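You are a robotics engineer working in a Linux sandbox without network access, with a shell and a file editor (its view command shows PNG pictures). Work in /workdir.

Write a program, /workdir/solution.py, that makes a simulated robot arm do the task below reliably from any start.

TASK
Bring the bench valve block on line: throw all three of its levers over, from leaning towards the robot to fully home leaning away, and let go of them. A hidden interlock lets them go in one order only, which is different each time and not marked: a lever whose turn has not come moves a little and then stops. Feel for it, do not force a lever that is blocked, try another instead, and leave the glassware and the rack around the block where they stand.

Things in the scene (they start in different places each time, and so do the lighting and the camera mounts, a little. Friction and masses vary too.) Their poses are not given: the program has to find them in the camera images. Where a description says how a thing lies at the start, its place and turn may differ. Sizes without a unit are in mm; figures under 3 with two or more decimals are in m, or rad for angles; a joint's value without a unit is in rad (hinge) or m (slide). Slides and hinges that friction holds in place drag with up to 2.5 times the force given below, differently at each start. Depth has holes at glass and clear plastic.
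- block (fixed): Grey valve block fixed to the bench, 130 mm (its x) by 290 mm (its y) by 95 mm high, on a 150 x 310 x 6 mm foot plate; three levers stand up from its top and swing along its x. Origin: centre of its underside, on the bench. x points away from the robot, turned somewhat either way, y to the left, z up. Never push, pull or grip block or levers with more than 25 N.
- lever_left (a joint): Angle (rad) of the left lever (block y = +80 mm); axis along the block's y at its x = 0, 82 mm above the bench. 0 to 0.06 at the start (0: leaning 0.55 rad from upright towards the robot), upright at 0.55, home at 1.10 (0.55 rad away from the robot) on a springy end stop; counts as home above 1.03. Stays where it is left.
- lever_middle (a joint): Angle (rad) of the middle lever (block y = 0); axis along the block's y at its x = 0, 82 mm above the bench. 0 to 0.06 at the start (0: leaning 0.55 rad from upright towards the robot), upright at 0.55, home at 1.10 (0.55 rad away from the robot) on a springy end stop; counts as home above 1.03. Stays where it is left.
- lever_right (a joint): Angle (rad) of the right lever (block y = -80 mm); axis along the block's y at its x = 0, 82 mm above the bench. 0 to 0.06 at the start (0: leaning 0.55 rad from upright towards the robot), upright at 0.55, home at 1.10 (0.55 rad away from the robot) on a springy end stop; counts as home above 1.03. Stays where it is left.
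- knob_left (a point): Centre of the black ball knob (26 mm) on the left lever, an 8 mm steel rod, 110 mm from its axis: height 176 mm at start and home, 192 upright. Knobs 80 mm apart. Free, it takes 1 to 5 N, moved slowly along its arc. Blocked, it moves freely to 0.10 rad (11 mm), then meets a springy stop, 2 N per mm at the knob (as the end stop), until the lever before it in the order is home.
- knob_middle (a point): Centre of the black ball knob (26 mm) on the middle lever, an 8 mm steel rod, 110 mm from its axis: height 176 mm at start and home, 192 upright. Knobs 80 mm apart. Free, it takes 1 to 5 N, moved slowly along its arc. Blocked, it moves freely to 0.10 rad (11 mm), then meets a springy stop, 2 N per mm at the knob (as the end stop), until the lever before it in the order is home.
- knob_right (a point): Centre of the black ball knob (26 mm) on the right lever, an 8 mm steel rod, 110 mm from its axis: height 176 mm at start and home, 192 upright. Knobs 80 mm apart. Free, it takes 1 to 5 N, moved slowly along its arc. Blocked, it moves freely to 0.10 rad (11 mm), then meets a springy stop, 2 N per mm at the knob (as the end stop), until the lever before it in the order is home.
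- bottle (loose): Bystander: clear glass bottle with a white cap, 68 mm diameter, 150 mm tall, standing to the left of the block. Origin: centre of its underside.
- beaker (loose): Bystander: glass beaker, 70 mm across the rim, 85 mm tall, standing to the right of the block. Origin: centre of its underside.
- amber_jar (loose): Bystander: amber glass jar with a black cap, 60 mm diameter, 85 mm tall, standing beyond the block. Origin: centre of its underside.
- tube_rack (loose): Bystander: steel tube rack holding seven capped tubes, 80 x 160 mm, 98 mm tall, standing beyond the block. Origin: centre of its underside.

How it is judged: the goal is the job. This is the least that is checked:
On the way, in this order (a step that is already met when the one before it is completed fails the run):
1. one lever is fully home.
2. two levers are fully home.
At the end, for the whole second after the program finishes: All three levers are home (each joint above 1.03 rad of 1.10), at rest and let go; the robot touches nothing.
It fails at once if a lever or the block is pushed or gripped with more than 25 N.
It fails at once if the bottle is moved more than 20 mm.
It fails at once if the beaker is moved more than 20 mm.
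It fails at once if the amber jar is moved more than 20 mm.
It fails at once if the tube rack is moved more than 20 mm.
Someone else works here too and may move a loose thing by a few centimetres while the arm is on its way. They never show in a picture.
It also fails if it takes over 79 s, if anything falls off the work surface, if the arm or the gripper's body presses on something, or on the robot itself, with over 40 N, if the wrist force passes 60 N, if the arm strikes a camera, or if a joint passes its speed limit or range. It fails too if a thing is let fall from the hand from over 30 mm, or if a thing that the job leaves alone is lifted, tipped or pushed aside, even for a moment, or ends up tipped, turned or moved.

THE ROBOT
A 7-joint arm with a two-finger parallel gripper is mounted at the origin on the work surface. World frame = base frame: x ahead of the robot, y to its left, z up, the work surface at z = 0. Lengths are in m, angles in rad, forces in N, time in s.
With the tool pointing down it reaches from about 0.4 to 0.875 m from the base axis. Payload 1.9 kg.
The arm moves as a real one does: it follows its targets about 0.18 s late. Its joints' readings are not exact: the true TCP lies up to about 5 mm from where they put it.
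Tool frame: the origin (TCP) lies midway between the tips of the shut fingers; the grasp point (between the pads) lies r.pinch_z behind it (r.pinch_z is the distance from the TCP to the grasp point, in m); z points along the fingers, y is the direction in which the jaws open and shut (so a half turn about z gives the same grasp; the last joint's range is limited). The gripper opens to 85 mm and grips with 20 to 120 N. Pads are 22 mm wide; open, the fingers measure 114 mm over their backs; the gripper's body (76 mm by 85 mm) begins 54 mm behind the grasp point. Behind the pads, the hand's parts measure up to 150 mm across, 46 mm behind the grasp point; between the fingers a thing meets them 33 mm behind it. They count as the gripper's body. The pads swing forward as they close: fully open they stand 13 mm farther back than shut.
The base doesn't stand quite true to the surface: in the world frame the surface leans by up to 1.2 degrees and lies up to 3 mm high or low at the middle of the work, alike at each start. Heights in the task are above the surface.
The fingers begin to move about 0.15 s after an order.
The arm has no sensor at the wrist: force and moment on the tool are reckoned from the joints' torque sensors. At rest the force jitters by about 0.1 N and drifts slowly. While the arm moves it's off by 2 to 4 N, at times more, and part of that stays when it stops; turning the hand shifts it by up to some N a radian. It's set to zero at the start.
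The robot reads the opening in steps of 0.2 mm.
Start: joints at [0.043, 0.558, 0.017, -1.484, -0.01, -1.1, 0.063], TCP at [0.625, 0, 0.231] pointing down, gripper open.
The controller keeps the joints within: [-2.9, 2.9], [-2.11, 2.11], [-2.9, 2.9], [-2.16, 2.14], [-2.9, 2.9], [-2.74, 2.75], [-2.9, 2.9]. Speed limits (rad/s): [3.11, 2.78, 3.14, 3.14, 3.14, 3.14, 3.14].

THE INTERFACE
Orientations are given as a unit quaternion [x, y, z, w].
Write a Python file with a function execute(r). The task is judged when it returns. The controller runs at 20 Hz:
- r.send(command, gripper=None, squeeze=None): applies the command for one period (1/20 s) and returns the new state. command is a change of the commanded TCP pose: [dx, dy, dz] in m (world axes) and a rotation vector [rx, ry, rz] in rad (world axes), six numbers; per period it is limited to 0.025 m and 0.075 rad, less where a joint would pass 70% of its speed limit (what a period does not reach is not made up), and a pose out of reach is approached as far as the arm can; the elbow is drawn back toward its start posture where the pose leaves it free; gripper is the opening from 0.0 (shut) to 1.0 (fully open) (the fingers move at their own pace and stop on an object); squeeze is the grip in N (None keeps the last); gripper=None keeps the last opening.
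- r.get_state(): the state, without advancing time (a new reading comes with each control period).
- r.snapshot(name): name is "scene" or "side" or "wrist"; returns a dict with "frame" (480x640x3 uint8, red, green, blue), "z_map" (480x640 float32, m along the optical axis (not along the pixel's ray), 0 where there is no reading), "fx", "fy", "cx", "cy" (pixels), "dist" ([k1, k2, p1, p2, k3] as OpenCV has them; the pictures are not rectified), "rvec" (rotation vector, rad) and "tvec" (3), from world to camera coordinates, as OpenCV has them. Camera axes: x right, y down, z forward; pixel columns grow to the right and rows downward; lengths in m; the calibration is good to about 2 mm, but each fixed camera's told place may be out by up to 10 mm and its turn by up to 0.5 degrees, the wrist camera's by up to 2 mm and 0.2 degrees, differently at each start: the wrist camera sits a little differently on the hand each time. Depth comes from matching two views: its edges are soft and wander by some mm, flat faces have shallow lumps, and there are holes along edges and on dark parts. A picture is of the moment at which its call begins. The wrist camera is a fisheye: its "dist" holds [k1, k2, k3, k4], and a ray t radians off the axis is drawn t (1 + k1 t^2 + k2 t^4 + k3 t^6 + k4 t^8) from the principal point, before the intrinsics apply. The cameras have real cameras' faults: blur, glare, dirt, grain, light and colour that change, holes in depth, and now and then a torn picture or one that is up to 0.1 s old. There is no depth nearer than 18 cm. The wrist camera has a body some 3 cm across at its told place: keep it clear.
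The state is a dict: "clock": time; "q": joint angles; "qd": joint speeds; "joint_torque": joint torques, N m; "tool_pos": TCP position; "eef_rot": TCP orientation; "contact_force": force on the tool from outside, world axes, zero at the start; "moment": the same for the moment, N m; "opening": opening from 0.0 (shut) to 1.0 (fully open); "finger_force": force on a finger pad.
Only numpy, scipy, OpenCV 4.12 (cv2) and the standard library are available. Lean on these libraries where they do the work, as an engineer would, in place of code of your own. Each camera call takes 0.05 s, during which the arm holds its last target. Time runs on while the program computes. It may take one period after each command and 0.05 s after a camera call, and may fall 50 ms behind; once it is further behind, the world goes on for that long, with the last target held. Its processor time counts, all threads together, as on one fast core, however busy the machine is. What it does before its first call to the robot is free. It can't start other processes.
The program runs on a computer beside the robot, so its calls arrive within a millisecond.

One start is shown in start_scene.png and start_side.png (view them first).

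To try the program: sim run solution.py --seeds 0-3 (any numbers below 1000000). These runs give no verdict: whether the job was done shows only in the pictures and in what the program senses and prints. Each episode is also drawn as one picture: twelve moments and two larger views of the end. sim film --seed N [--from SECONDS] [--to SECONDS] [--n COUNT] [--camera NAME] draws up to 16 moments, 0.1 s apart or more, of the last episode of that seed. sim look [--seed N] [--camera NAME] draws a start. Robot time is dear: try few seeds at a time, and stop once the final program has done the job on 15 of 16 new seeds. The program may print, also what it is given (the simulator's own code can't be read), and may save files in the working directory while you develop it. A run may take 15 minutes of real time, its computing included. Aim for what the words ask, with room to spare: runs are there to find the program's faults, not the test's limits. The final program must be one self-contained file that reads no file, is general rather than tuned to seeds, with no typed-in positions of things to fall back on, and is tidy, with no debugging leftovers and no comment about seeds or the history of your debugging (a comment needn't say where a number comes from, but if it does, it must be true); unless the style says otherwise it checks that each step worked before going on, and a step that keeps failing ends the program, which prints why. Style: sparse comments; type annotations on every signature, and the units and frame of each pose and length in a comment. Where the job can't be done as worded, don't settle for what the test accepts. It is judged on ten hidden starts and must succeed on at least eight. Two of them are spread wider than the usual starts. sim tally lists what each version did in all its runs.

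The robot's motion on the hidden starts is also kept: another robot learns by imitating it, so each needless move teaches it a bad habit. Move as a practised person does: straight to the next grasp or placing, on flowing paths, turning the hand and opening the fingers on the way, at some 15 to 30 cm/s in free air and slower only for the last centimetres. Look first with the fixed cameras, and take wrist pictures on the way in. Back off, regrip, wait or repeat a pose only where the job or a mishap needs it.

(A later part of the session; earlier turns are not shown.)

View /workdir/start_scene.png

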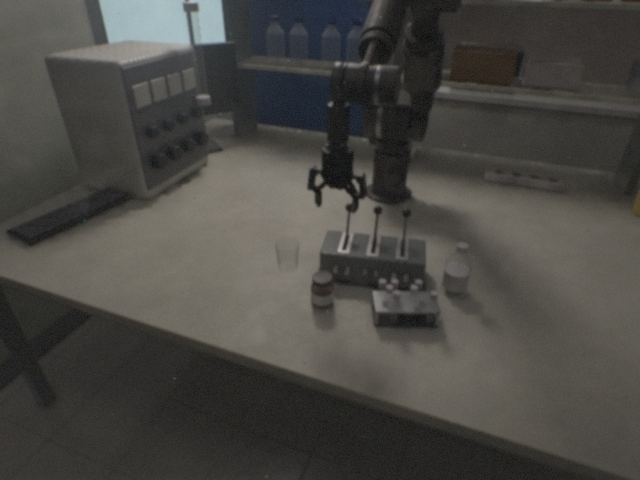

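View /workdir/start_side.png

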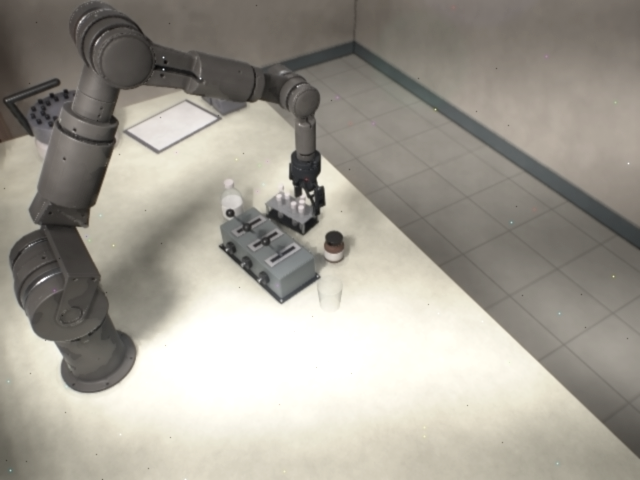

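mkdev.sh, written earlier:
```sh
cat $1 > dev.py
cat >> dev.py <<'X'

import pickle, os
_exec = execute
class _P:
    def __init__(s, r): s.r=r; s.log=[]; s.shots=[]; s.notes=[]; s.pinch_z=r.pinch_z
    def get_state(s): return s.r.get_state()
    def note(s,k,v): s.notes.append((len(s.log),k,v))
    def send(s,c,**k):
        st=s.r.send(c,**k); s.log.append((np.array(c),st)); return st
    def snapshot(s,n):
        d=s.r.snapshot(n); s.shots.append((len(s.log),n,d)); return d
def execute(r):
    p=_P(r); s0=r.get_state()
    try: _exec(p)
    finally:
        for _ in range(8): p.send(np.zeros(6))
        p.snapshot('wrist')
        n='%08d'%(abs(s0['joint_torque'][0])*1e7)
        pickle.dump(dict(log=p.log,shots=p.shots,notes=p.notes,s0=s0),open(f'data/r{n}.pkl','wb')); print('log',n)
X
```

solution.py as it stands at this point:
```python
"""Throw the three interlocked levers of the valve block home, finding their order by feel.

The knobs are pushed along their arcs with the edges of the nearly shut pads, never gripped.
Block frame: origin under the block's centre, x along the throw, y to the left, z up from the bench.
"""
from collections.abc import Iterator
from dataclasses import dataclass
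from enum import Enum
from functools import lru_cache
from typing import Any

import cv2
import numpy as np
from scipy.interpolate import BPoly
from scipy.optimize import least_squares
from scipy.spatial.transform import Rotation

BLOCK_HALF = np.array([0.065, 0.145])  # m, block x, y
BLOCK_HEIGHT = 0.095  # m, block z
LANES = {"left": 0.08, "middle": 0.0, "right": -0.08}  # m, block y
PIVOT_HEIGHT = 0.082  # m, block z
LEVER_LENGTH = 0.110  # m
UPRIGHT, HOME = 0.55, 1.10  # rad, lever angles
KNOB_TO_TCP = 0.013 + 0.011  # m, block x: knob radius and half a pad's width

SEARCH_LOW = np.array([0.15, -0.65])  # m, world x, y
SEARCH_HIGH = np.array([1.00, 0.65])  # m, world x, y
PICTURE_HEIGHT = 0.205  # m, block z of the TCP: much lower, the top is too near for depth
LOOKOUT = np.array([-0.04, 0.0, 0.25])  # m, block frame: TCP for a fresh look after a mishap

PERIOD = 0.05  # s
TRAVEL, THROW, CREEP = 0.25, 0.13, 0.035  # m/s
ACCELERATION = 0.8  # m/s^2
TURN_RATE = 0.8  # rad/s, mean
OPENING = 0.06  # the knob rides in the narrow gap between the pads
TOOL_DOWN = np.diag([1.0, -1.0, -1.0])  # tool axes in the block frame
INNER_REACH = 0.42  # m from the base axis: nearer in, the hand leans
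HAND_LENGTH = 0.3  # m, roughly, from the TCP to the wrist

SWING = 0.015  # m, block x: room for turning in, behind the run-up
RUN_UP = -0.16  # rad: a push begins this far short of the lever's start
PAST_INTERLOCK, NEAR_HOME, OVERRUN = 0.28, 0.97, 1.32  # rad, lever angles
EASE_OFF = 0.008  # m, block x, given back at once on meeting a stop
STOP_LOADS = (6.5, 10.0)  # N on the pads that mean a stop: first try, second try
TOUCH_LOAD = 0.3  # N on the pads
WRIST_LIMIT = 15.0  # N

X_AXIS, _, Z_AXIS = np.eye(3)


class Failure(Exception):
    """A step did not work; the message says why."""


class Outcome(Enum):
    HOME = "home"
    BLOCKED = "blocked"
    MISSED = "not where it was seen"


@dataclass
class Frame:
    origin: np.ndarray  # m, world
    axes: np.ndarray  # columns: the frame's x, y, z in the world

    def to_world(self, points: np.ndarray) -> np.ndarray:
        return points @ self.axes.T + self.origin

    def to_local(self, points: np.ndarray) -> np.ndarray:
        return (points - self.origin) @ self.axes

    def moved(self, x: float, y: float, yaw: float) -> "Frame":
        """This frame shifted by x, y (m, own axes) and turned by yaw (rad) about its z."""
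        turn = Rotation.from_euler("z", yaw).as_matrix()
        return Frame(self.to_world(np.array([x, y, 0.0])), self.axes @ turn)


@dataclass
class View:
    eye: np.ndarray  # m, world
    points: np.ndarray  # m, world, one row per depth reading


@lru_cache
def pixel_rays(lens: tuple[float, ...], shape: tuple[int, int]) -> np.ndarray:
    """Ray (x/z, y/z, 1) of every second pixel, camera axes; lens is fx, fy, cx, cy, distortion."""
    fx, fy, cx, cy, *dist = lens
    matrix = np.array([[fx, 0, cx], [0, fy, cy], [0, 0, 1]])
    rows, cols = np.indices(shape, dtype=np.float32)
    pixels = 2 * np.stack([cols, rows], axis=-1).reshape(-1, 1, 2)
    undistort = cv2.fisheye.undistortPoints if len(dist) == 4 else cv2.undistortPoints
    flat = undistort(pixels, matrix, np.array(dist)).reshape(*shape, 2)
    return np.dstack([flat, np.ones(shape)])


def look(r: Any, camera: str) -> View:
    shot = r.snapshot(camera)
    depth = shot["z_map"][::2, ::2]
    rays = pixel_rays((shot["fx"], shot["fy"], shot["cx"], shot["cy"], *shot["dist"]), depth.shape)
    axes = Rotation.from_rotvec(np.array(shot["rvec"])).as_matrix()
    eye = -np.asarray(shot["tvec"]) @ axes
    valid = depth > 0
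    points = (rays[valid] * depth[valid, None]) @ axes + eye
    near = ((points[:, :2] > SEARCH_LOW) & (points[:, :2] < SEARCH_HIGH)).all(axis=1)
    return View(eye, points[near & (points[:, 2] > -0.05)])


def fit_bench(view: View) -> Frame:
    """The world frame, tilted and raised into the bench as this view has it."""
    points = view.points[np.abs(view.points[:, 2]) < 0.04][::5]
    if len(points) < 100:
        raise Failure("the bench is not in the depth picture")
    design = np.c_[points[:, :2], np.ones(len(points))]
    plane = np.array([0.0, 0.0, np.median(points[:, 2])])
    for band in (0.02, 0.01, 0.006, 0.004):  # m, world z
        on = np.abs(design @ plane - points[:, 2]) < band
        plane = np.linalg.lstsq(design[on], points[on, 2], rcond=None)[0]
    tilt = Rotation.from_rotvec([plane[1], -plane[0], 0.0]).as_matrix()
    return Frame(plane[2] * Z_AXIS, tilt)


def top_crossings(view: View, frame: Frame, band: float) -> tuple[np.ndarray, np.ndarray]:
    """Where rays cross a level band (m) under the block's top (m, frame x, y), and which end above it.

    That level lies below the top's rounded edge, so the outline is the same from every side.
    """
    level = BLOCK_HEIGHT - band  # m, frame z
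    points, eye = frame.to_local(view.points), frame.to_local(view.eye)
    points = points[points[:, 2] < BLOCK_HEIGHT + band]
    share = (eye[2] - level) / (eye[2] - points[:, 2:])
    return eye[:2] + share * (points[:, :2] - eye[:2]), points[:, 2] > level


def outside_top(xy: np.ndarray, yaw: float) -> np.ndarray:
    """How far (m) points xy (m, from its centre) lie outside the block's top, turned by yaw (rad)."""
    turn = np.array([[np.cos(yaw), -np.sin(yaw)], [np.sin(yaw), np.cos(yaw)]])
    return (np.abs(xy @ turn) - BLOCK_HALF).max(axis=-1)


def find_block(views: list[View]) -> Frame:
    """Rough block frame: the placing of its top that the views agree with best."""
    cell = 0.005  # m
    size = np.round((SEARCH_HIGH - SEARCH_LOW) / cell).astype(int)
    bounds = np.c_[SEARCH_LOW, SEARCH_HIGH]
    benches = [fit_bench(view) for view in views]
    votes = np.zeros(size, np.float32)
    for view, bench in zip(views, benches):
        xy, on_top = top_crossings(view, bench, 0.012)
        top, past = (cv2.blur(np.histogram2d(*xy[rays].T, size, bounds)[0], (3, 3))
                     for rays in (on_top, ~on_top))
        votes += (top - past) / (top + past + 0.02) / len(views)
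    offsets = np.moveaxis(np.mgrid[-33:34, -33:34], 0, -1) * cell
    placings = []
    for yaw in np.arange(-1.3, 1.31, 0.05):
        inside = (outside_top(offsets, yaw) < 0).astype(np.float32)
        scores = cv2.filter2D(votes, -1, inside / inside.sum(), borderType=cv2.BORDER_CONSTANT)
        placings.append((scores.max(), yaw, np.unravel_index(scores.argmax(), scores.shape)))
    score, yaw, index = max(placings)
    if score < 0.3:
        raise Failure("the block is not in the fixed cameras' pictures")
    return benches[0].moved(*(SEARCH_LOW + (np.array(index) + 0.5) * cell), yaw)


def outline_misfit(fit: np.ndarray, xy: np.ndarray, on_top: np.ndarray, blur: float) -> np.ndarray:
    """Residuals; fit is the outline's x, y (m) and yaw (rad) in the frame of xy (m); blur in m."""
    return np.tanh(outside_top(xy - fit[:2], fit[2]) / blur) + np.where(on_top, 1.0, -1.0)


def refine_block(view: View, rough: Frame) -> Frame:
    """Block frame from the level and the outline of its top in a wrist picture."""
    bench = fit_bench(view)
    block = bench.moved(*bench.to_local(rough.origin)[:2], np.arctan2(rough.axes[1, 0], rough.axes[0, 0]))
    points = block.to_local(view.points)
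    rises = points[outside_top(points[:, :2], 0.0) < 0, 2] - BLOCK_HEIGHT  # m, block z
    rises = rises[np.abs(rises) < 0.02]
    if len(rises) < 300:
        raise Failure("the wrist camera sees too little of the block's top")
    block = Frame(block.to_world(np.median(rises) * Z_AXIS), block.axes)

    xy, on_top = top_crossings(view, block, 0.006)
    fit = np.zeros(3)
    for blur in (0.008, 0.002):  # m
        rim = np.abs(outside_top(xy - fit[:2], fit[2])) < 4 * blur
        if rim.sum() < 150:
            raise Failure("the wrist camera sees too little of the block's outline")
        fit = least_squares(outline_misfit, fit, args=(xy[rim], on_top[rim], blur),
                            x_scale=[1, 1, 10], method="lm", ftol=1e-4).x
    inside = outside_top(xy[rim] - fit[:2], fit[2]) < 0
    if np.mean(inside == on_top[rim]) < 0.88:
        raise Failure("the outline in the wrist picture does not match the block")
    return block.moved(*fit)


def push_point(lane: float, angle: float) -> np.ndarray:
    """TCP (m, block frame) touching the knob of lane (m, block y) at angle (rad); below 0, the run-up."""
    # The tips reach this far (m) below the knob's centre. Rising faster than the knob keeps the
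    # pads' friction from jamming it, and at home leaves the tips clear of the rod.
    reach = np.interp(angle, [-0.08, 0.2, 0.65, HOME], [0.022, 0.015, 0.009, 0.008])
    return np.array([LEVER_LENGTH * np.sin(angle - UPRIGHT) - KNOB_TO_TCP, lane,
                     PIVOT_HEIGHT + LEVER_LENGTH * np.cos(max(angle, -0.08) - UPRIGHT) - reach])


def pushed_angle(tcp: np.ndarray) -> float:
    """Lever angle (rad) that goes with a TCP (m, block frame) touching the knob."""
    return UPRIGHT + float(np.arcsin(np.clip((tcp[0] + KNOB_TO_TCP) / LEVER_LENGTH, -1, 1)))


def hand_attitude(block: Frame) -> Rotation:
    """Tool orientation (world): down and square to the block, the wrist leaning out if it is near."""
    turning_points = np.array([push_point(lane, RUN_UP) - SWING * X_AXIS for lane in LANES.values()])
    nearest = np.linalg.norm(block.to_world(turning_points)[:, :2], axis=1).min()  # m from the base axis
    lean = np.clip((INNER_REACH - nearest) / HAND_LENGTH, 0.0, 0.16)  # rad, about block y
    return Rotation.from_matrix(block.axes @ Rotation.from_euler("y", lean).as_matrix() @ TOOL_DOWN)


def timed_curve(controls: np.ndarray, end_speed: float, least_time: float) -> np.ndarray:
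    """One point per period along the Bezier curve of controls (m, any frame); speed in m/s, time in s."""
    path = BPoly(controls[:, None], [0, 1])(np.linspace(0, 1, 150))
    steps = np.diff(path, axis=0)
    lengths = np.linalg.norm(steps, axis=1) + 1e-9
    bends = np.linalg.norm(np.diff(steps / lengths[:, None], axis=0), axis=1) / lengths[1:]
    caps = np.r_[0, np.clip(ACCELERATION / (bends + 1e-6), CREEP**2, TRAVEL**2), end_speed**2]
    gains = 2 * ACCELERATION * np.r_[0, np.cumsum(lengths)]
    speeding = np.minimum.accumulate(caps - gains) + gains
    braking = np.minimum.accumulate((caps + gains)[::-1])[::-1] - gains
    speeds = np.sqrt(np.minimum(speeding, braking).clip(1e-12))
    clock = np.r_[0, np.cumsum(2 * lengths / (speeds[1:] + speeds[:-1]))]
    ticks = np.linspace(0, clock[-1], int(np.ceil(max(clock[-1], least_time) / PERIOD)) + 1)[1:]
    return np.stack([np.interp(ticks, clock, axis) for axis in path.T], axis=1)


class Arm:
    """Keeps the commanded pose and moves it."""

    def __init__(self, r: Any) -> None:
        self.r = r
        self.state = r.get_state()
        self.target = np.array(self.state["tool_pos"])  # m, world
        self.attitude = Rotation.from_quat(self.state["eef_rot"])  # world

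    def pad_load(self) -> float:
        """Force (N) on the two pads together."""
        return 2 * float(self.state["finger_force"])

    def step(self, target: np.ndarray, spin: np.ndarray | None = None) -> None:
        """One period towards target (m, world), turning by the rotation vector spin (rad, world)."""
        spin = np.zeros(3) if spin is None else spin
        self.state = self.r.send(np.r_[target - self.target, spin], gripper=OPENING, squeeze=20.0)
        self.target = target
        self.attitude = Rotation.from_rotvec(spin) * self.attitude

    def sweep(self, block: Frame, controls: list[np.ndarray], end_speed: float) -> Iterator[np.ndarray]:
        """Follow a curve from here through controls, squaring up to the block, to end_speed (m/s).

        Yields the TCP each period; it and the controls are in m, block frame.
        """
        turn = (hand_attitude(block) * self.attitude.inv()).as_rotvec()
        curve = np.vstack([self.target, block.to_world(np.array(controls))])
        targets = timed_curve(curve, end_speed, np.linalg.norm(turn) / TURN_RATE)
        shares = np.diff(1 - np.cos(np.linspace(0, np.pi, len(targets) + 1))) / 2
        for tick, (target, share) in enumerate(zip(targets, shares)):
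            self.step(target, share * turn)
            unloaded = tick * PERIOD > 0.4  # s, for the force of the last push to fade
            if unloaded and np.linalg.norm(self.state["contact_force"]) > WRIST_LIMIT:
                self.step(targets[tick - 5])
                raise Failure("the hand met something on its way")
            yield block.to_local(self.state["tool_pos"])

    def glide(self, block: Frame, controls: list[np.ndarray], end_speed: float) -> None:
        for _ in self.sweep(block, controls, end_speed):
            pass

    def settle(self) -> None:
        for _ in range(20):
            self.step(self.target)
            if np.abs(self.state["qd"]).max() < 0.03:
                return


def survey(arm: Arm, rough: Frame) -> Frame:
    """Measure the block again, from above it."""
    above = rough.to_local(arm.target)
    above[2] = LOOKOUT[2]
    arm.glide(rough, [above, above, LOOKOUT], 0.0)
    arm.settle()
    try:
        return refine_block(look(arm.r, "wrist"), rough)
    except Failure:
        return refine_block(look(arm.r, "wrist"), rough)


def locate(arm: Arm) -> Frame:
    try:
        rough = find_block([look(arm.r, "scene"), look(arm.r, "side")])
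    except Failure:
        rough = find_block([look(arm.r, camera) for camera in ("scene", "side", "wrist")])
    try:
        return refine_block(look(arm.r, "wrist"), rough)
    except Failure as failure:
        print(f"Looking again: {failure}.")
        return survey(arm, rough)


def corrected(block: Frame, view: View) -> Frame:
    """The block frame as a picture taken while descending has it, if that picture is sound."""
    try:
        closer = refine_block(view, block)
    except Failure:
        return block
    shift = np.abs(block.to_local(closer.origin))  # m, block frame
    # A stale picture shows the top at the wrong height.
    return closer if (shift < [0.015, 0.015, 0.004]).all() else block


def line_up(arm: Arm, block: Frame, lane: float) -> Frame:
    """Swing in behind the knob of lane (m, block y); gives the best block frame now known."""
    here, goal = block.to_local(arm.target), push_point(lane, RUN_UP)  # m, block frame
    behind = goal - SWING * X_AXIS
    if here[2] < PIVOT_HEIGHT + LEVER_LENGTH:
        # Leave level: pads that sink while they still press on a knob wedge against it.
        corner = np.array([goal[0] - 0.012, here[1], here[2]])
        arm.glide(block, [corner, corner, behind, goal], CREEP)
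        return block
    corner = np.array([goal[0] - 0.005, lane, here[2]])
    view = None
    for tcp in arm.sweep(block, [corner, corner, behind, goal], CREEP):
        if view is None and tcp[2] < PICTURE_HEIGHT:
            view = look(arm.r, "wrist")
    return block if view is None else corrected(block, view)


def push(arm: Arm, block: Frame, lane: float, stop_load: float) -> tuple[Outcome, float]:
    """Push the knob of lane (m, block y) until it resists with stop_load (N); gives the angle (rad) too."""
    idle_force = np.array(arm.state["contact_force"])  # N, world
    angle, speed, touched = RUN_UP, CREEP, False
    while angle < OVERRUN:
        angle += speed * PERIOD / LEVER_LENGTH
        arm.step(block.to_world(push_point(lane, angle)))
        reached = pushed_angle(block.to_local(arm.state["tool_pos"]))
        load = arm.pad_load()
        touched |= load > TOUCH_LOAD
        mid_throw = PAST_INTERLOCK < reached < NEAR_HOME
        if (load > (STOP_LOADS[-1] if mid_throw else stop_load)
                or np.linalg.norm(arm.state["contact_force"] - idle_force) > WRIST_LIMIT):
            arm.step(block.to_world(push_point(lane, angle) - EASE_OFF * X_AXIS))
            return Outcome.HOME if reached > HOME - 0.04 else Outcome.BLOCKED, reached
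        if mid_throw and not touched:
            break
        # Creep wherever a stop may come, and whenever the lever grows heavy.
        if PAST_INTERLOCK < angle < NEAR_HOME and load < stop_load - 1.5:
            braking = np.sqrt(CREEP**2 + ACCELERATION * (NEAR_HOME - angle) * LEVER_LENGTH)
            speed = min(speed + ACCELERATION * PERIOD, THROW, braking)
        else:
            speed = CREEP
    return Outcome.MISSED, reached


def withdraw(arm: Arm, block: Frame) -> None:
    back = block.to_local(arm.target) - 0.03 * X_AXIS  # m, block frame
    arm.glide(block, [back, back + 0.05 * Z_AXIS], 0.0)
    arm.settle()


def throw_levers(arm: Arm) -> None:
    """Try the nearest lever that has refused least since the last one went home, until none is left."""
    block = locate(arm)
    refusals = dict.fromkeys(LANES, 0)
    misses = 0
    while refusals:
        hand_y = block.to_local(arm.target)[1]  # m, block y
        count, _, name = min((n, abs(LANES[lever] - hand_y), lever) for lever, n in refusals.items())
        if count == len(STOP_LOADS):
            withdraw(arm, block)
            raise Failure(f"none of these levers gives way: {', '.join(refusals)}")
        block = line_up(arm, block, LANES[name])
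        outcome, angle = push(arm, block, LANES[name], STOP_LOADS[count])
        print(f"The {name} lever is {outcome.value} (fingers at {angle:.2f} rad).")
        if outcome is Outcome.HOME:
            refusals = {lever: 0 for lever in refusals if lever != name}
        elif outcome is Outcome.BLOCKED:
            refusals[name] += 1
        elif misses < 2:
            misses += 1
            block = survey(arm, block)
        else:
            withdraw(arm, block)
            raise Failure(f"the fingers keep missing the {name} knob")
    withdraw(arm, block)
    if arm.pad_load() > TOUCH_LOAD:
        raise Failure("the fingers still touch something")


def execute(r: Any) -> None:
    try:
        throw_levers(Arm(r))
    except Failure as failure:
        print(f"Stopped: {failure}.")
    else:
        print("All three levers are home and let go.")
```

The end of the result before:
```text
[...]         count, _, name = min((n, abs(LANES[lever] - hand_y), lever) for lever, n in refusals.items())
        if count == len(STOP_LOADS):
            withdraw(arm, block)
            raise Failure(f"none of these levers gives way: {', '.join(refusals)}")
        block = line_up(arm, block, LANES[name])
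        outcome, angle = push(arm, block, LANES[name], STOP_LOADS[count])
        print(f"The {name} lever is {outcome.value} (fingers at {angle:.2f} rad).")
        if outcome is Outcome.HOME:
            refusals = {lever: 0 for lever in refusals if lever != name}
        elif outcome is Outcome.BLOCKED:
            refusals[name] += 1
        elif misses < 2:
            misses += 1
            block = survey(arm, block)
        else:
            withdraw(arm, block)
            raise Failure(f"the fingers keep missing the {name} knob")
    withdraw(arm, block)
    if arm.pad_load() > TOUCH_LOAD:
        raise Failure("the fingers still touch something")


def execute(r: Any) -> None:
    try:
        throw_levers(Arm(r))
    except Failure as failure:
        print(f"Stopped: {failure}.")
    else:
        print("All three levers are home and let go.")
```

```bash
cd /workdir; python3 - <<'E'
s=open('solution.py').read()
def rep(a,b):
    global s
    assert s.count(a)==1,a
    s=s.replace(a,b)
rep("angle, speed, touched = RUN_UP, CREEP, False","angle, speed = RUN_UP, CREEP")
rep("        touched |= load > TOUCH_LOAD\n","")
rep("""        if mid_throw and not touched:
            break
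""","")
rep("""            return Outcome.HOME if""","""            if load < stop_load / 2:  # the force is not on the pads
                break
            return Outcome.HOME if""")
rep("            misses += 1\n","            misses += 1\n            refusals = dict.fromkeys(refusals, 0)\n")
rep("0.0, 0.16)","0.0, 0.2)")
rep("""    def to_world(self, points: np.ndarray) -> np.ndarray:
""","""    def to_world(self, points: np.ndarray) -> np.ndarray:  # m, from this frame to the world
""")
rep("""    def to_local(self, points: np.ndarray) -> np.ndarray:
""","""    def to_local(self, points: np.ndarray) -> np.ndarray:  # m, from the world to this frame
""")
rep("""end_speed: float) -> None:
        for _""","""end_speed: float) -> None:
        \"\"\"A whole sweep; controls in m, block frame, end_speed in m/s.\"\"\"
        for _""")
rep("above = rough.to_local(arm.target)\n","above = rough.to_local(arm.target)  # m, block frame\n")
open('solution.py','w').write(s)
E
sh mkdev.sh solution.py; cat >> dev.py <<'E'
_c=corrected;_n=[]
def corrected(b,v):
    _n.append(1); b=_c(b,v)
    return b.moved(0,0.035,0) if len(_n)==1 else b
E
sim run dev.py --seeds 9 | tee out.txt
sh mkdev.sh solution.py; sed -i 's/^INNER_REACH = 0.42/INNER_REACH = 0.72/' dev.py; sim run dev.py --seeds 4 | tee -a out.txt;  python3 an.py $(awk '$1=="log"{print $2}' out.txt) 2>&1 | cut -c1-260
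```

View /workdir/t.png

```text
seed 9: ran (28.86 s, 0.06 s of it while the program computed)
  peaks (forces smoothed over 0.04 s; joint_speed as a share of its limit): {'wrist_N': 14.64, 'joint_speed': 0.2}
  printed:
    block [ 0.53  -0.084  0.   ] 0.2
    block [ 0.531 -0.087  0.002] 0.2
    The left lever is blocked (fingers at 0.40 rad).
    The middle lever is blocked (fingers at 0.34 rad).
    The right lever is not where it was seen (fingers at 1.26 rad).
    block [ 0.531 -0.085  0.001] 0.2
    block [ 0.531 -0.086  0.002] 0.2
    The middle lever is blocked (fingers at 0.18 rad).
    The left lever is home (fingers at 1.15 rad).
    The middle lever is home (fingers at 1.15 rad).
    The right lever is home (fingers at 1.15 rad).
    All three levers are home and let go.
    log 03247914
seed 9 drawn, picture: /workdir/pics/film_28_9.png
1 run
seed 4: ran (19.01 s, 0.06 s of it while the program computed)
  peaks (forces smoothed over 0.04 s; joint_speed as a share of its limit): {'wrist_N': 12.29, 'joint_speed': 0.21}
  printed:
    block [ 0.535  0.035 -0.001] 0.04
    block [ 0.535  0.034 -0.001] 0.04
    The middle lever is blocked (fingers at 0.14 rad).
    The left lever is home (fingers at 1.12 rad).
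    The middle lever is blocked (fingers at 0.15 rad).
    The right lever is home (fingers at 1.12 rad).
    The middle lever is home (fingers at 1.12 rad).
    All three levers are home and let go.
    log 03292149
seed 4 drawn, picture: /workdir/pics/film_29_4.png
1 run
03247914 minq4 -2.09 rmin 0.416 maxspin 0.011
  0.08 BLOCKED transit 1.45s clear 16 F 2.5; touch at [-69.3  27.1 166.4] [ 1.7  1.7  1.7  1.8  2.   2.1  2.4  2.7  3.1  3.8  5.3  7.9 11.6 12.8 12.3 12.1 12.1  9.5]
  0.0 BLOCKED transit 0.95s clear 3 F 3.5; touch at [-70.9  26.9 165.2] [ 2.3  2.5  3.1  3.7  4.2  4.2  4.3  4.7  5.   5.2  6.2  7.9  9.3 10.7 10.9  9.7  8.6  8.4  6.3]
  -0.08 MISSED transit 0.95s clear 8 F 3.4; touch at [-66.   27.5 168.4] [1.8 2.6 2.9 3.2 3.9 4.7 5.3 5.7 6.2 5.9 4.3 3.8 3.1 2.3 0.9 0.  0.  0.  0.  0.  0.  0.  0.  0.  0.  0.  0.  0.  0.  0.  0.  0.  0.  0.  0.  0.  0.  0.  0.  0.  0.  0.  0.  0.  0.  0.  0.
  0.0 BLOCKED transit 2.50s clear 30 F 2.8; touch at [-68.1  -6.5 166.8] [2.9 3.6 4.8 6.1 7.2 8.1 8.6 7.5 7.6 4.7]
  0.08 HOME transit 0.85s clear 20 F 2.8; touch at [-38.7  -6.9 179.6] [2.1 2.2 2.3 4.  4.4 4.4 4.1 3.6 3.4 3.  2.7 2.5 2.7 2.7 2.7 2.6 2.4 2.2 2.  2.1 4.3 6.1 7.4 7.9 7.5 6.9 7.8 3.7]
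  0.0 HOME transit 1.20s clear 28 F 2.2; touch at [-66.8  -6.9 167.5] [1.9 1.9 2.  2.  2.  2.  2.3 2.8 3.  3.  3.1 3.2 3.1 3.1 4.  4.  3.8 2.9 2.6 2.5 2.4 2.3 2.2 2.3 2.7 3.  3.1 3.  2.9 2.7 2.4 5.1 6.  7.5 7.9 7.6 7.8 7.9 4. ]
  -0.08 HOME transit 1.20s clear 30 F 2.1; touch at [-66.5  -7.  167.5] [2.5 2.2 2.2 2.2 2.2 2.2 2.5 3.1 3.3 3.4 3.6 3.8 3.7 3.5 3.7 3.5 3.3 3.1 3.  2.8 2.7 2.6 2.5 2.6 3.  3.2 3.2 3.1 2.9 2.6 2.3 2.3 5.7 6.8 7.7 6.8 6.8 8.1 2.9]
03292149 minq4 -1.93 rmin 0.432 maxspin 0.011
  0.0 BLOCKED transit 1.35s clear 16 F 2.9; touch at [-86.5   1.6 152.1] [2.1 2.  2.  2.1 2.  1.9 1.9 2.  2.4 3.2 3.9 4.8 5.7 6.6 7.5 7.9 7.1 6.9 3.3]
  0.08 HOME transit 0.85s clear 23 F 3.5; touch at [-82.3   2.2 156.2] [1.7 1.9 1.9 1.9 2.1 2.  2.  2.  2.  2.  2.1 2.  2.  2.  2.  2.  2.  2.  2.1 2.1 2.2 2.2 2.3 3.2 3.5 4.  4.4 4.6 4.4 4.2 3.8 3.3 3.2 2.9 3.  3.  3.  3.  2.9 2.9 5.6 7.1 8.3 7.3 7.2 6.9 3.4]
  0.0 BLOCKED transit 1.15s clear 25 F 3.1; touch at [-71.6  -1.8 165. ] [3.1 3.9 5.2 6.3 7.2 7.9 8.5 7.7 7.6 3.6]
  -0.08 HOME transit 0.85s clear 22 F 2.8; touch at [-82.3  -0.8 156.3] [2.2 2.2 2.2 2.1 2.3 2.3 2.3 2.3 2.3 2.3 2.3 2.3 2.3 2.3 2.3 2.3 2.3 2.3 2.3 2.4 2.5 2.5 2.6 3.2 3.8 4.4 4.8 3.7 3.5 3.4 3.2 3.1 3.  2.9 3.1 3.2 3.2 3.2 3.  2.9 3.8 6.6 8.3 7.7 7.9 6.7 1.4
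  0.0 HOME transit 1.15s clear 26 F 2.7; touch at [-71.3   2.6 164.7] [2.2 2.  2.1 2.1 2.1 2.2 2.2 2.2 2.5 2.4 2.3 2.2 2.2 2.2 2.3 2.3 2.6 2.7 2.9 3.2 3.3 3.2 3.1 2.9 2.8 2.7 2.7 2.9 3.  3.  3.  2.9 2.7 3.8 7.  8.  7.5 7.5 7.4 3.2]
```

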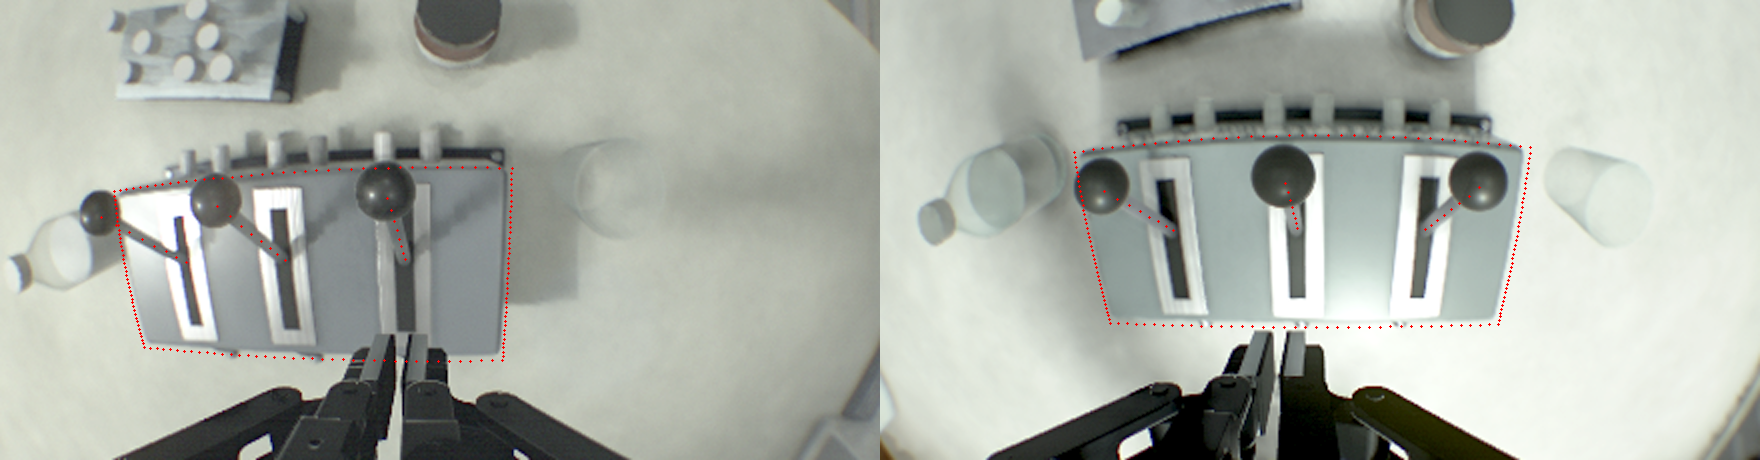

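```bash
cd /workdir; python3 - <<'E'
s=open('solution.py').read()
def rep(a,b):
    global s
    assert s.count(a)==1,a
    s=s.replace(a,b)
rep("""        self.state = self.r.send(np.r_[target - self.target, spin], gripper=OPENING, squeeze=20.0)
        self.target = target
""","""        move = target - self.target  # m, world
        move *= MAX_STEP / max(np.linalg.norm(move), MAX_STEP)
        self.state = self.r.send(np.r_[move, spin], gripper=OPENING, squeeze=20.0)
        self.target = self.target + move
""")
rep("PERIOD = 0.05  # s\n","PERIOD = 0.05  # s\nMAX_STEP = 0.02  # m per period, within the controller's limit\n")
open('solution.py','w').write(s)
E
sim run solution.py --seeds 100-107 | tee f1.txt
cat > ends.py <<'E'
import sys,cv2,numpy as np
ims=[cv2.imread(f)[675:,:] for f in sys.argv[1:]]
ims=[np.hstack([i[80:330,100:500],cv2.resize(i[130:330,750:1050],(375,250))]) for i in ims]
cv2.imwrite('t.png',np.vstack([np.hstack(ims[i:i+2]) for i in range(0,len(ims),2)]))
E
python3 ends.py $(grep -o '/workdir/pics.*png' f1.txt)
```

View /workdir/t.png

```text
seed 100: ran (20.03 s, 0.08 s of it while the program computed)
  peaks (forces smoothed over 0.04 s; joint_speed as a share of its limit): {'wrist_N': 12.38, 'joint_speed': 0.19}
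  printed:
    The right lever is blocked (fingers at 0.20 rad).
    The middle lever is home (fingers at 1.17 rad).
    The right lever is blocked (fingers at 0.20 rad).
    The left lever is home (fingers at 1.15 rad).
    The right lever is home (fingers at 1.16 rad).
    All three levers are home and let go.
seed 101: ran (17.03 s, 0.08 s of it while the program computed)
  peaks (forces smoothed over 0.04 s; joint_speed as a share of its limit): {'wrist_N': 12.12, 'joint_speed': 0.21}
  printed:
    The middle lever is blocked (fingers at 0.20 rad).
    The right lever is home (fingers at 1.18 rad).
    The middle lever is home (fingers at 1.17 rad).
    The left lever is home (fingers at 1.15 rad).
    All three levers are home and let go.
seed 102: ran (17.34 s, 0.09 s of it while the program computed)
  peaks (forces smoothed over 0.04 s; joint_speed as a share of its limit): {'wrist_N': 12.24, 'joint_speed': 0.26}
  printed:
    The middle lever is home (fingers at 1.16 rad).
    The left lever is blocked (fingers at 0.19 rad).
    The right lever is home (fingers at 1.17 rad).
    The left lever is home (fingers at 1.15 rad).
    All three levers are home and let go.
seed 103: ran (19.29 s, 0.09 s of it while the program computed)
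  peaks (forces smoothed over 0.04 s; joint_speed as a share of its limit): {'wrist_N': 11.75, 'joint_speed': 0.2}
  printed:
    The right lever is blocked (fingers at 0.22 rad).
    The middle lever is blocked (fingers at 0.19 rad).
    The left lever is home (fingers at 1.15 rad).
    The middle lever is home (fingers at 1.16 rad).
    The right lever is home (fingers at 1.16 rad).
    All three levers are home and let go.
seed 104: ran (19.89 s, 0.09 s of it while the program computed)
  peaks (forces smoothed over 0.04 s; joint_speed as a share of its limit): {'wrist_N': 11.01, 'joint_speed': 0.19}
  printed:
    The right lever is blocked (fingers at 0.22 rad).
    The middle lever is home (fingers at 1.17 rad).
    The left lever is blocked (fingers at 0.18 rad).
    The right lever is home (fingers at 1.17 rad).
    The left lever is home (fingers at 1.14 rad).
    All three levers are home and let go.
seed 105: ran (17.09 s, 0.09 s of it while the program computed)
  peaks (forces smoothed over 0.04 s; joint_speed as a share of its limit): {'wrist_N': 12.18, 'joint_speed': 0.18}
  printed:
    The right lever is home (fingers at 1.15 rad).
    The middle lever is blocked (fingers at 0.18 rad).
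    The left lever is home (fingers at 1.14 rad).
    The middle lever is home (fingers at 1.15 rad).
    All three levers are home and let go.
seed 106: ran (19.99 s, 0.09 s of it while the program computed)
  peaks (forces smoothed over 0.04 s; joint_speed as a share of its limit): {'wrist_N': 12.05, 'joint_speed': 0.2}
  printed:
    The left lever is blocked (fingers at 0.20 rad).
    The middle lever is home (fingers at 1.17 rad).
    The left lever is blocked (fingers at 0.19 rad).
    The right lever is home (fingers at 1.18 rad).
    The left lever is home (fingers at 1.15 rad).
    All three levers are home and let go.
seed 107: ran (18.98 s, 0.08 s of it while the program computed)
  peaks (forces smoothed over 0.04 s; joint_speed as a share of its limit): {'wrist_N': 11.13, 'joint_speed': 0.2}
  printed:
    The right lever is blocked (fingers at 0.18 rad).
    The middle lever is blocked (fingers at 0.15 rad).
    The left lever is home (fingers at 1.12 rad).
    The middle lever is home (fingers at 1.12 rad).
    The right lever is home (fingers at 1.14 rad).
    All three levers are home and let go.
seed 100 drawn, picture: /workdir/pics/film_37_100.png
seed 101 drawn, picture: /workdir/pics/film_37_101.png
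seed 102 drawn, picture: /workdir/pics/film_37_102.png
seed 103 drawn, picture: /workdir/pics/film_37_103.png
seed 104 drawn, picture: /workdir/pics/film_37_104.png
seed 105 drawn, picture: /workdir/pics/film_37_105.png
seed 106 drawn, picture: /workdir/pics/film_37_106.png
seed 107 drawn, picture: /workdir/pics/film_37_107.png
8 run
```

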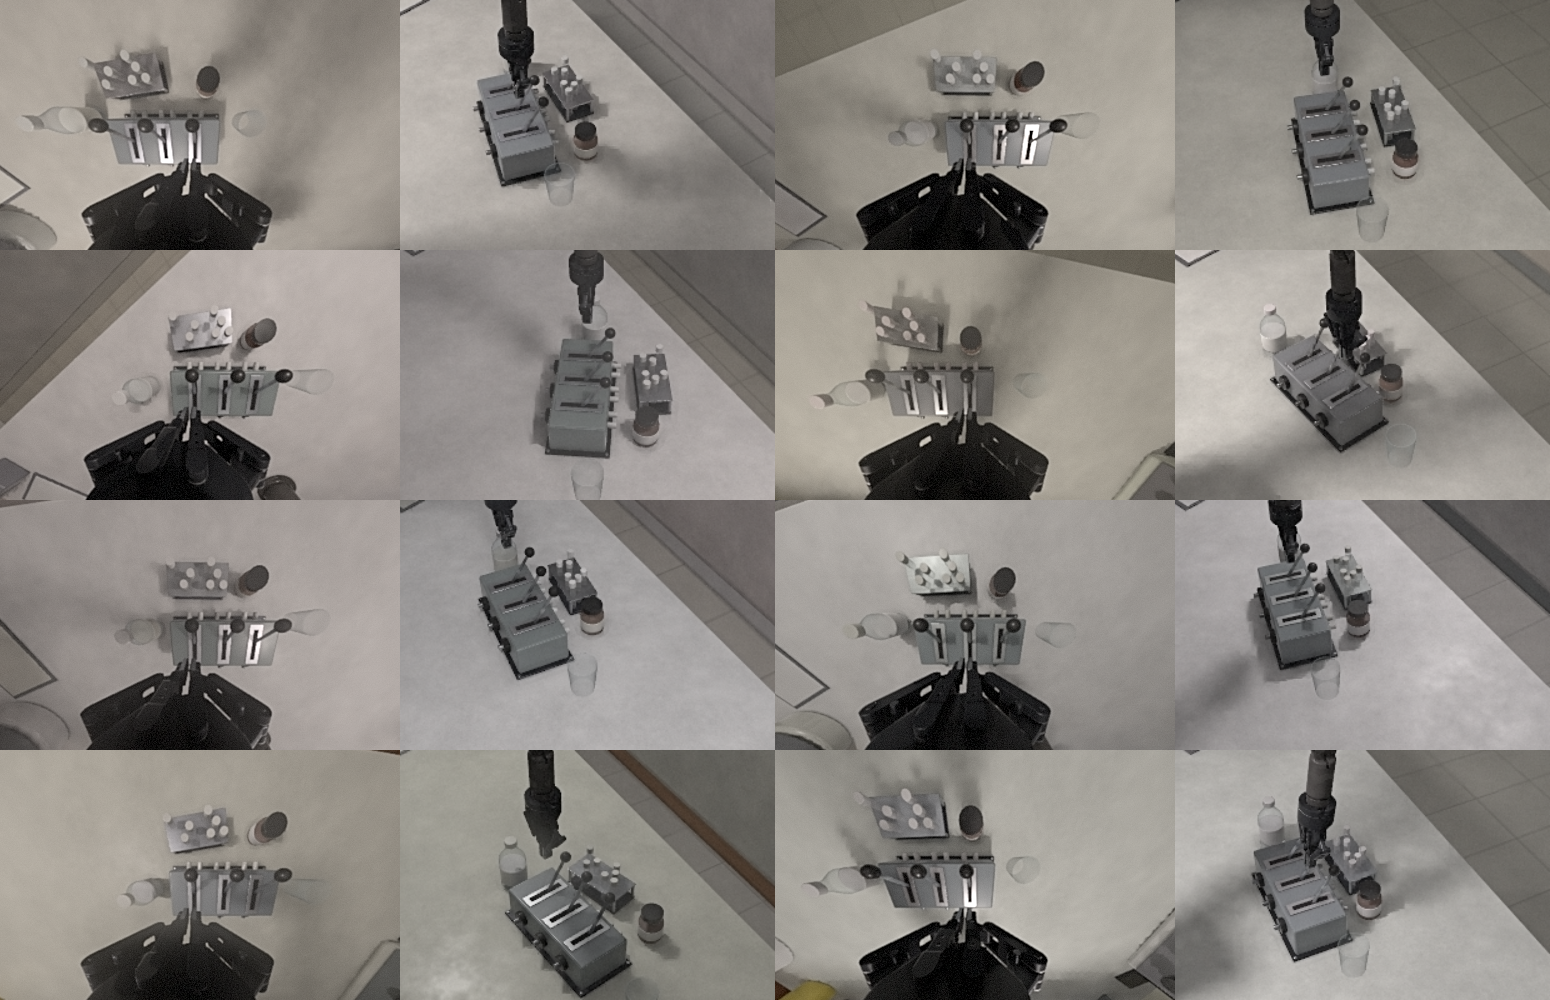

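```bash
cd /workdir; sim run solution.py --seeds 108-115 | tee f2.txt | grep -v drawn; python3 ends.py $(grep -o '/workdir/pics.*png' f2.txt); sim tally
```

View /workdir/t.png

```text
seed 108: ran (19.43 s, 0.08 s of it while the program computed)
  peaks (forces smoothed over 0.04 s; joint_speed as a share of its limit): {'wrist_N': 11.9, 'joint_speed': 0.19}
  printed:
    The right lever is blocked (fingers at 0.22 rad).
    The middle lever is blocked (fingers at 0.19 rad).
    The left lever is home (fingers at 1.14 rad).
    The middle lever is home (fingers at 1.16 rad).
    The right lever is home (fingers at 1.17 rad).
    All three levers are home and let go.
seed 109: ran (18.89 s, 0.09 s of it while the program computed)
  peaks (forces smoothed over 0.04 s; joint_speed as a share of its limit): {'wrist_N': 10.66, 'joint_speed': 0.19}
  printed:
    The right lever is blocked (fingers at 0.19 rad).
    The middle lever is blocked (fingers at 0.15 rad).
    The left lever is home (fingers at 1.10 rad).
    The middle lever is home (fingers at 1.12 rad).
    The right lever is home (fingers at 1.14 rad).
    All three levers are home and let go.
seed 110: ran (19.89 s, 0.09 s of it while the program computed)
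  peaks (forces smoothed over 0.04 s; joint_speed as a share of its limit): {'wrist_N': 12.49, 'joint_speed': 0.25}
  printed:
    The right lever is blocked (fingers at 0.22 rad).
    The middle lever is home (fingers at 1.16 rad).
    The left lever is blocked (fingers at 0.20 rad).
    The right lever is home (fingers at 1.18 rad).
    The left lever is home (fingers at 1.15 rad).
    All three levers are home and let go.
seed 111: ran (19.34 s, 0.09 s of it while the program computed)
  peaks (forces smoothed over 0.04 s; joint_speed as a share of its limit): {'wrist_N': 11.57, 'joint_speed': 0.2}
  printed:
    The left lever is blocked (fingers at 0.19 rad).
    The middle lever is blocked (fingers at 0.20 rad).
    The right lever is home (fingers at 1.18 rad).
    The middle lever is home (fingers at 1.16 rad).
    The left lever is home (fingers at 1.15 rad).
    All three levers are home and let go.
seed 112: ran (19.88 s, 0.08 s of it while the program computed)
  peaks (forces smoothed over 0.04 s; joint_speed as a share of its limit): {'wrist_N': 13.0, 'joint_speed': 0.2}
  printed:
    The right lever is blocked (fingers at 0.20 rad).
    The middle lever is home (fingers at 1.15 rad).
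    The left lever is blocked (fingers at 0.18 rad).
    The right lever is home (fingers at 1.15 rad).
    The left lever is home (fingers at 1.17 rad).
    All three levers are home and let go.
seed 113: ran (21.39 s, 0.09 s of it while the program computed)
  peaks (forces smoothed over 0.04 s; joint_speed as a share of its limit): {'wrist_N': 11.81, 'joint_speed': 0.19}
  printed:
    The left lever is blocked (fingers at 0.17 rad).
    The middle lever is blocked (fingers at 0.19 rad).
    The right lever is home (fingers at 1.15 rad).
    The middle lever is blocked (fingers at 0.18 rad).
    The left lever is home (fingers at 1.14 rad).
    The middle lever is home (fingers at 1.14 rad).
    All three levers are home and let go.
seed 114: ran (17.19 s, 0.09 s of it while the program computed)
  peaks (forces smoothed over 0.04 s; joint_speed as a share of its limit): {'wrist_N': 11.17, 'joint_speed': 0.22}
  printed:
    The left lever is blocked (fingers at 0.20 rad).
    The middle lever is home (fingers at 1.18 rad).
    The left lever is home (fingers at 1.17 rad).
    The right lever is home (fingers at 1.18 rad).
    All three levers are home and let go.
seed 115: ran (18.94 s, 0.09 s of it while the program computed)
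  peaks (forces smoothed over 0.04 s; joint_speed as a share of its limit): {'wrist_N': 11.91, 'joint_speed': 0.21}
  printed:
    The left lever is blocked (fingers at 0.19 rad).
    The middle lever is blocked (fingers at 0.19 rad).
    The right lever is home (fingers at 1.16 rad).
    The middle lever is home (fingers at 1.15 rad).
    The left lever is home (fingers at 1.15 rad).
    All three levers are home and let go.
8 run
versions 1-1: 4 runs
version 2, dev.py: 3 runs, on seeds 0-2; peak wrist force 61 N, highest fall 0 mm, largest shift of a thing to be left alone 0 mm
version 3, dev.py: 3 runs, on seeds 0-2; peak wrist force 28 N, highest fall 0 mm, largest shift of a thing to be left alone 0 mm
version 4, dev.py: 4 runs, on seeds 1,3-5; peak wrist force 18 N, highest fall 0 mm, largest shift of a thing to be left alone 0 mm
version 5, dev.py: 4 runs, on seeds 1,4,6-7; peak wrist force 18 N, highest fall 0 mm, largest shift of a thing to be left alone 0 mm
version 6, dev.py: 3 runs, on seeds 8-10; peak wrist force 19 N, highest fall 0 mm, largest shift of a thing to be left alone 0 mm
version 7, dev.py: 1 runs, on seeds 6; peak wrist force 22 N, highest fall 0 mm, largest shift of a thing to be left alone 0 mm
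version 8, dev.py: 3 runs, on seeds 8,11-12; peak wrist force 13 N, highest fall 0 mm, largest shift of a thing to be left alone 0 mm
version 9, dev.py: 1 runs, on seeds 6; peak wrist force 13 N, highest fall 0 mm, largest shift of a thing to be left alone 0 mm
version 10, dev.py: 1 runs, on seeds 9; peak wrist force 17 N, highest fall 0 mm, largest shift of a thing to be left alone 0 mm
version 11, dev.py: 1 runs, on seeds 9; peak wrist force 15 N, highest fall 0 mm, largest shift of a thing to be left alone 0 mm
version 12, dev.py: 1 runs, on seeds 4; peak wrist force 12 N, highest fall 0 mm, largest shift of a thing to be left alone 0 mm
version 13, solution.py as it stands: 16 runs, on seeds 100-115; peak wrist force 13 N, highest fall 0 mm, largest shift of a thing to be left alone 0 mm
```

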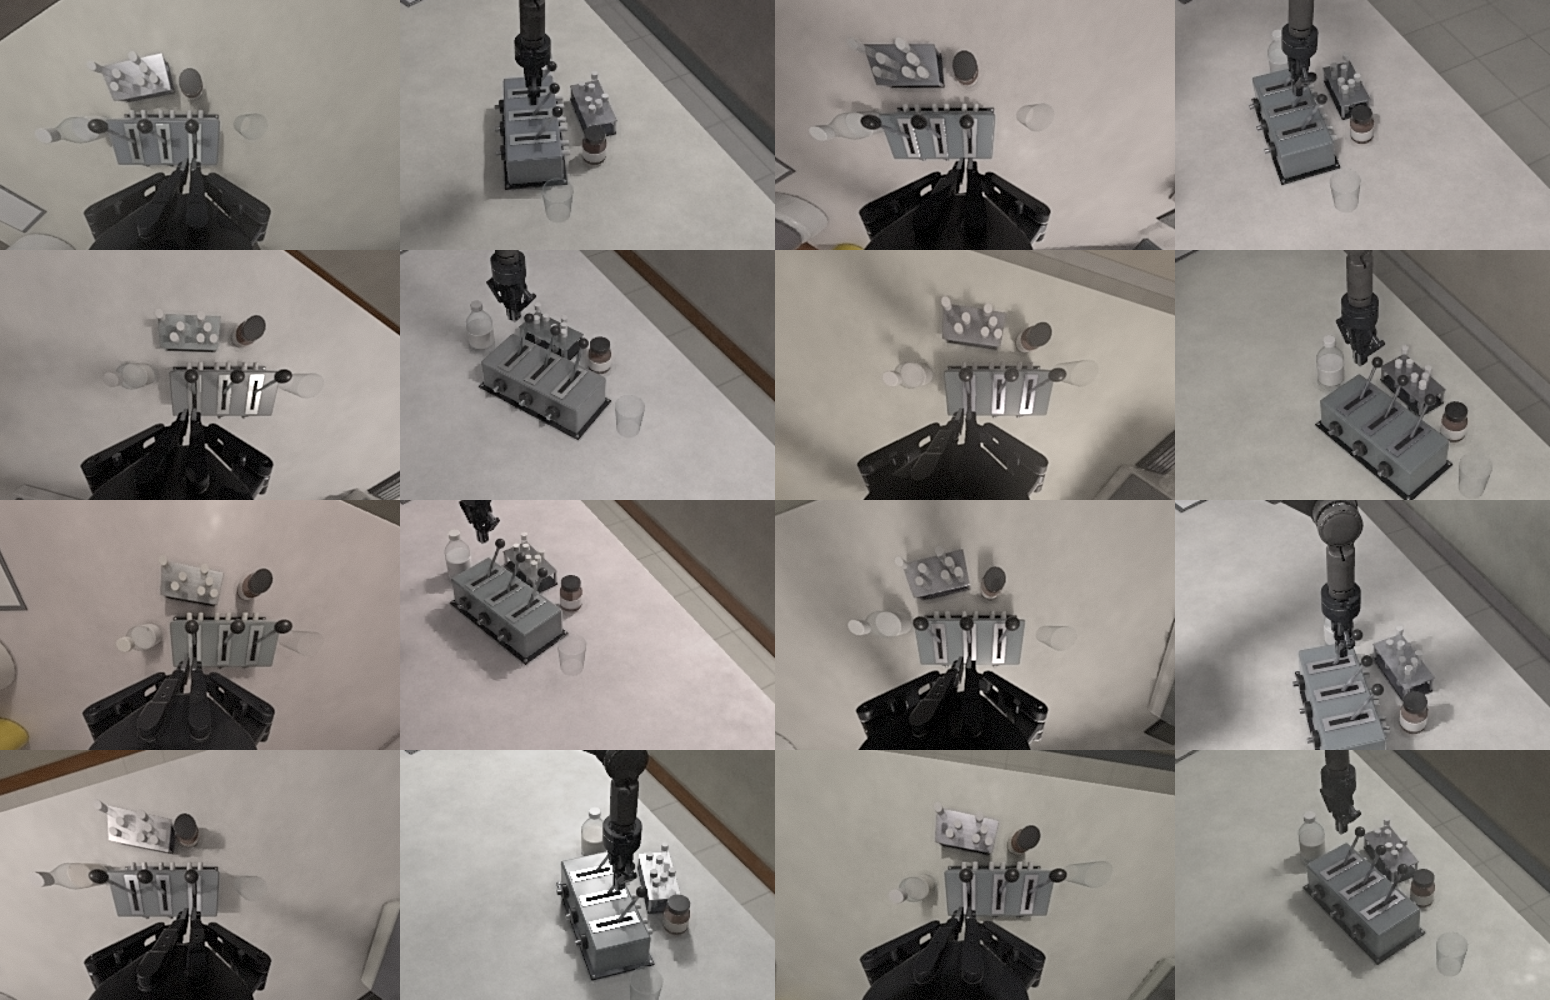

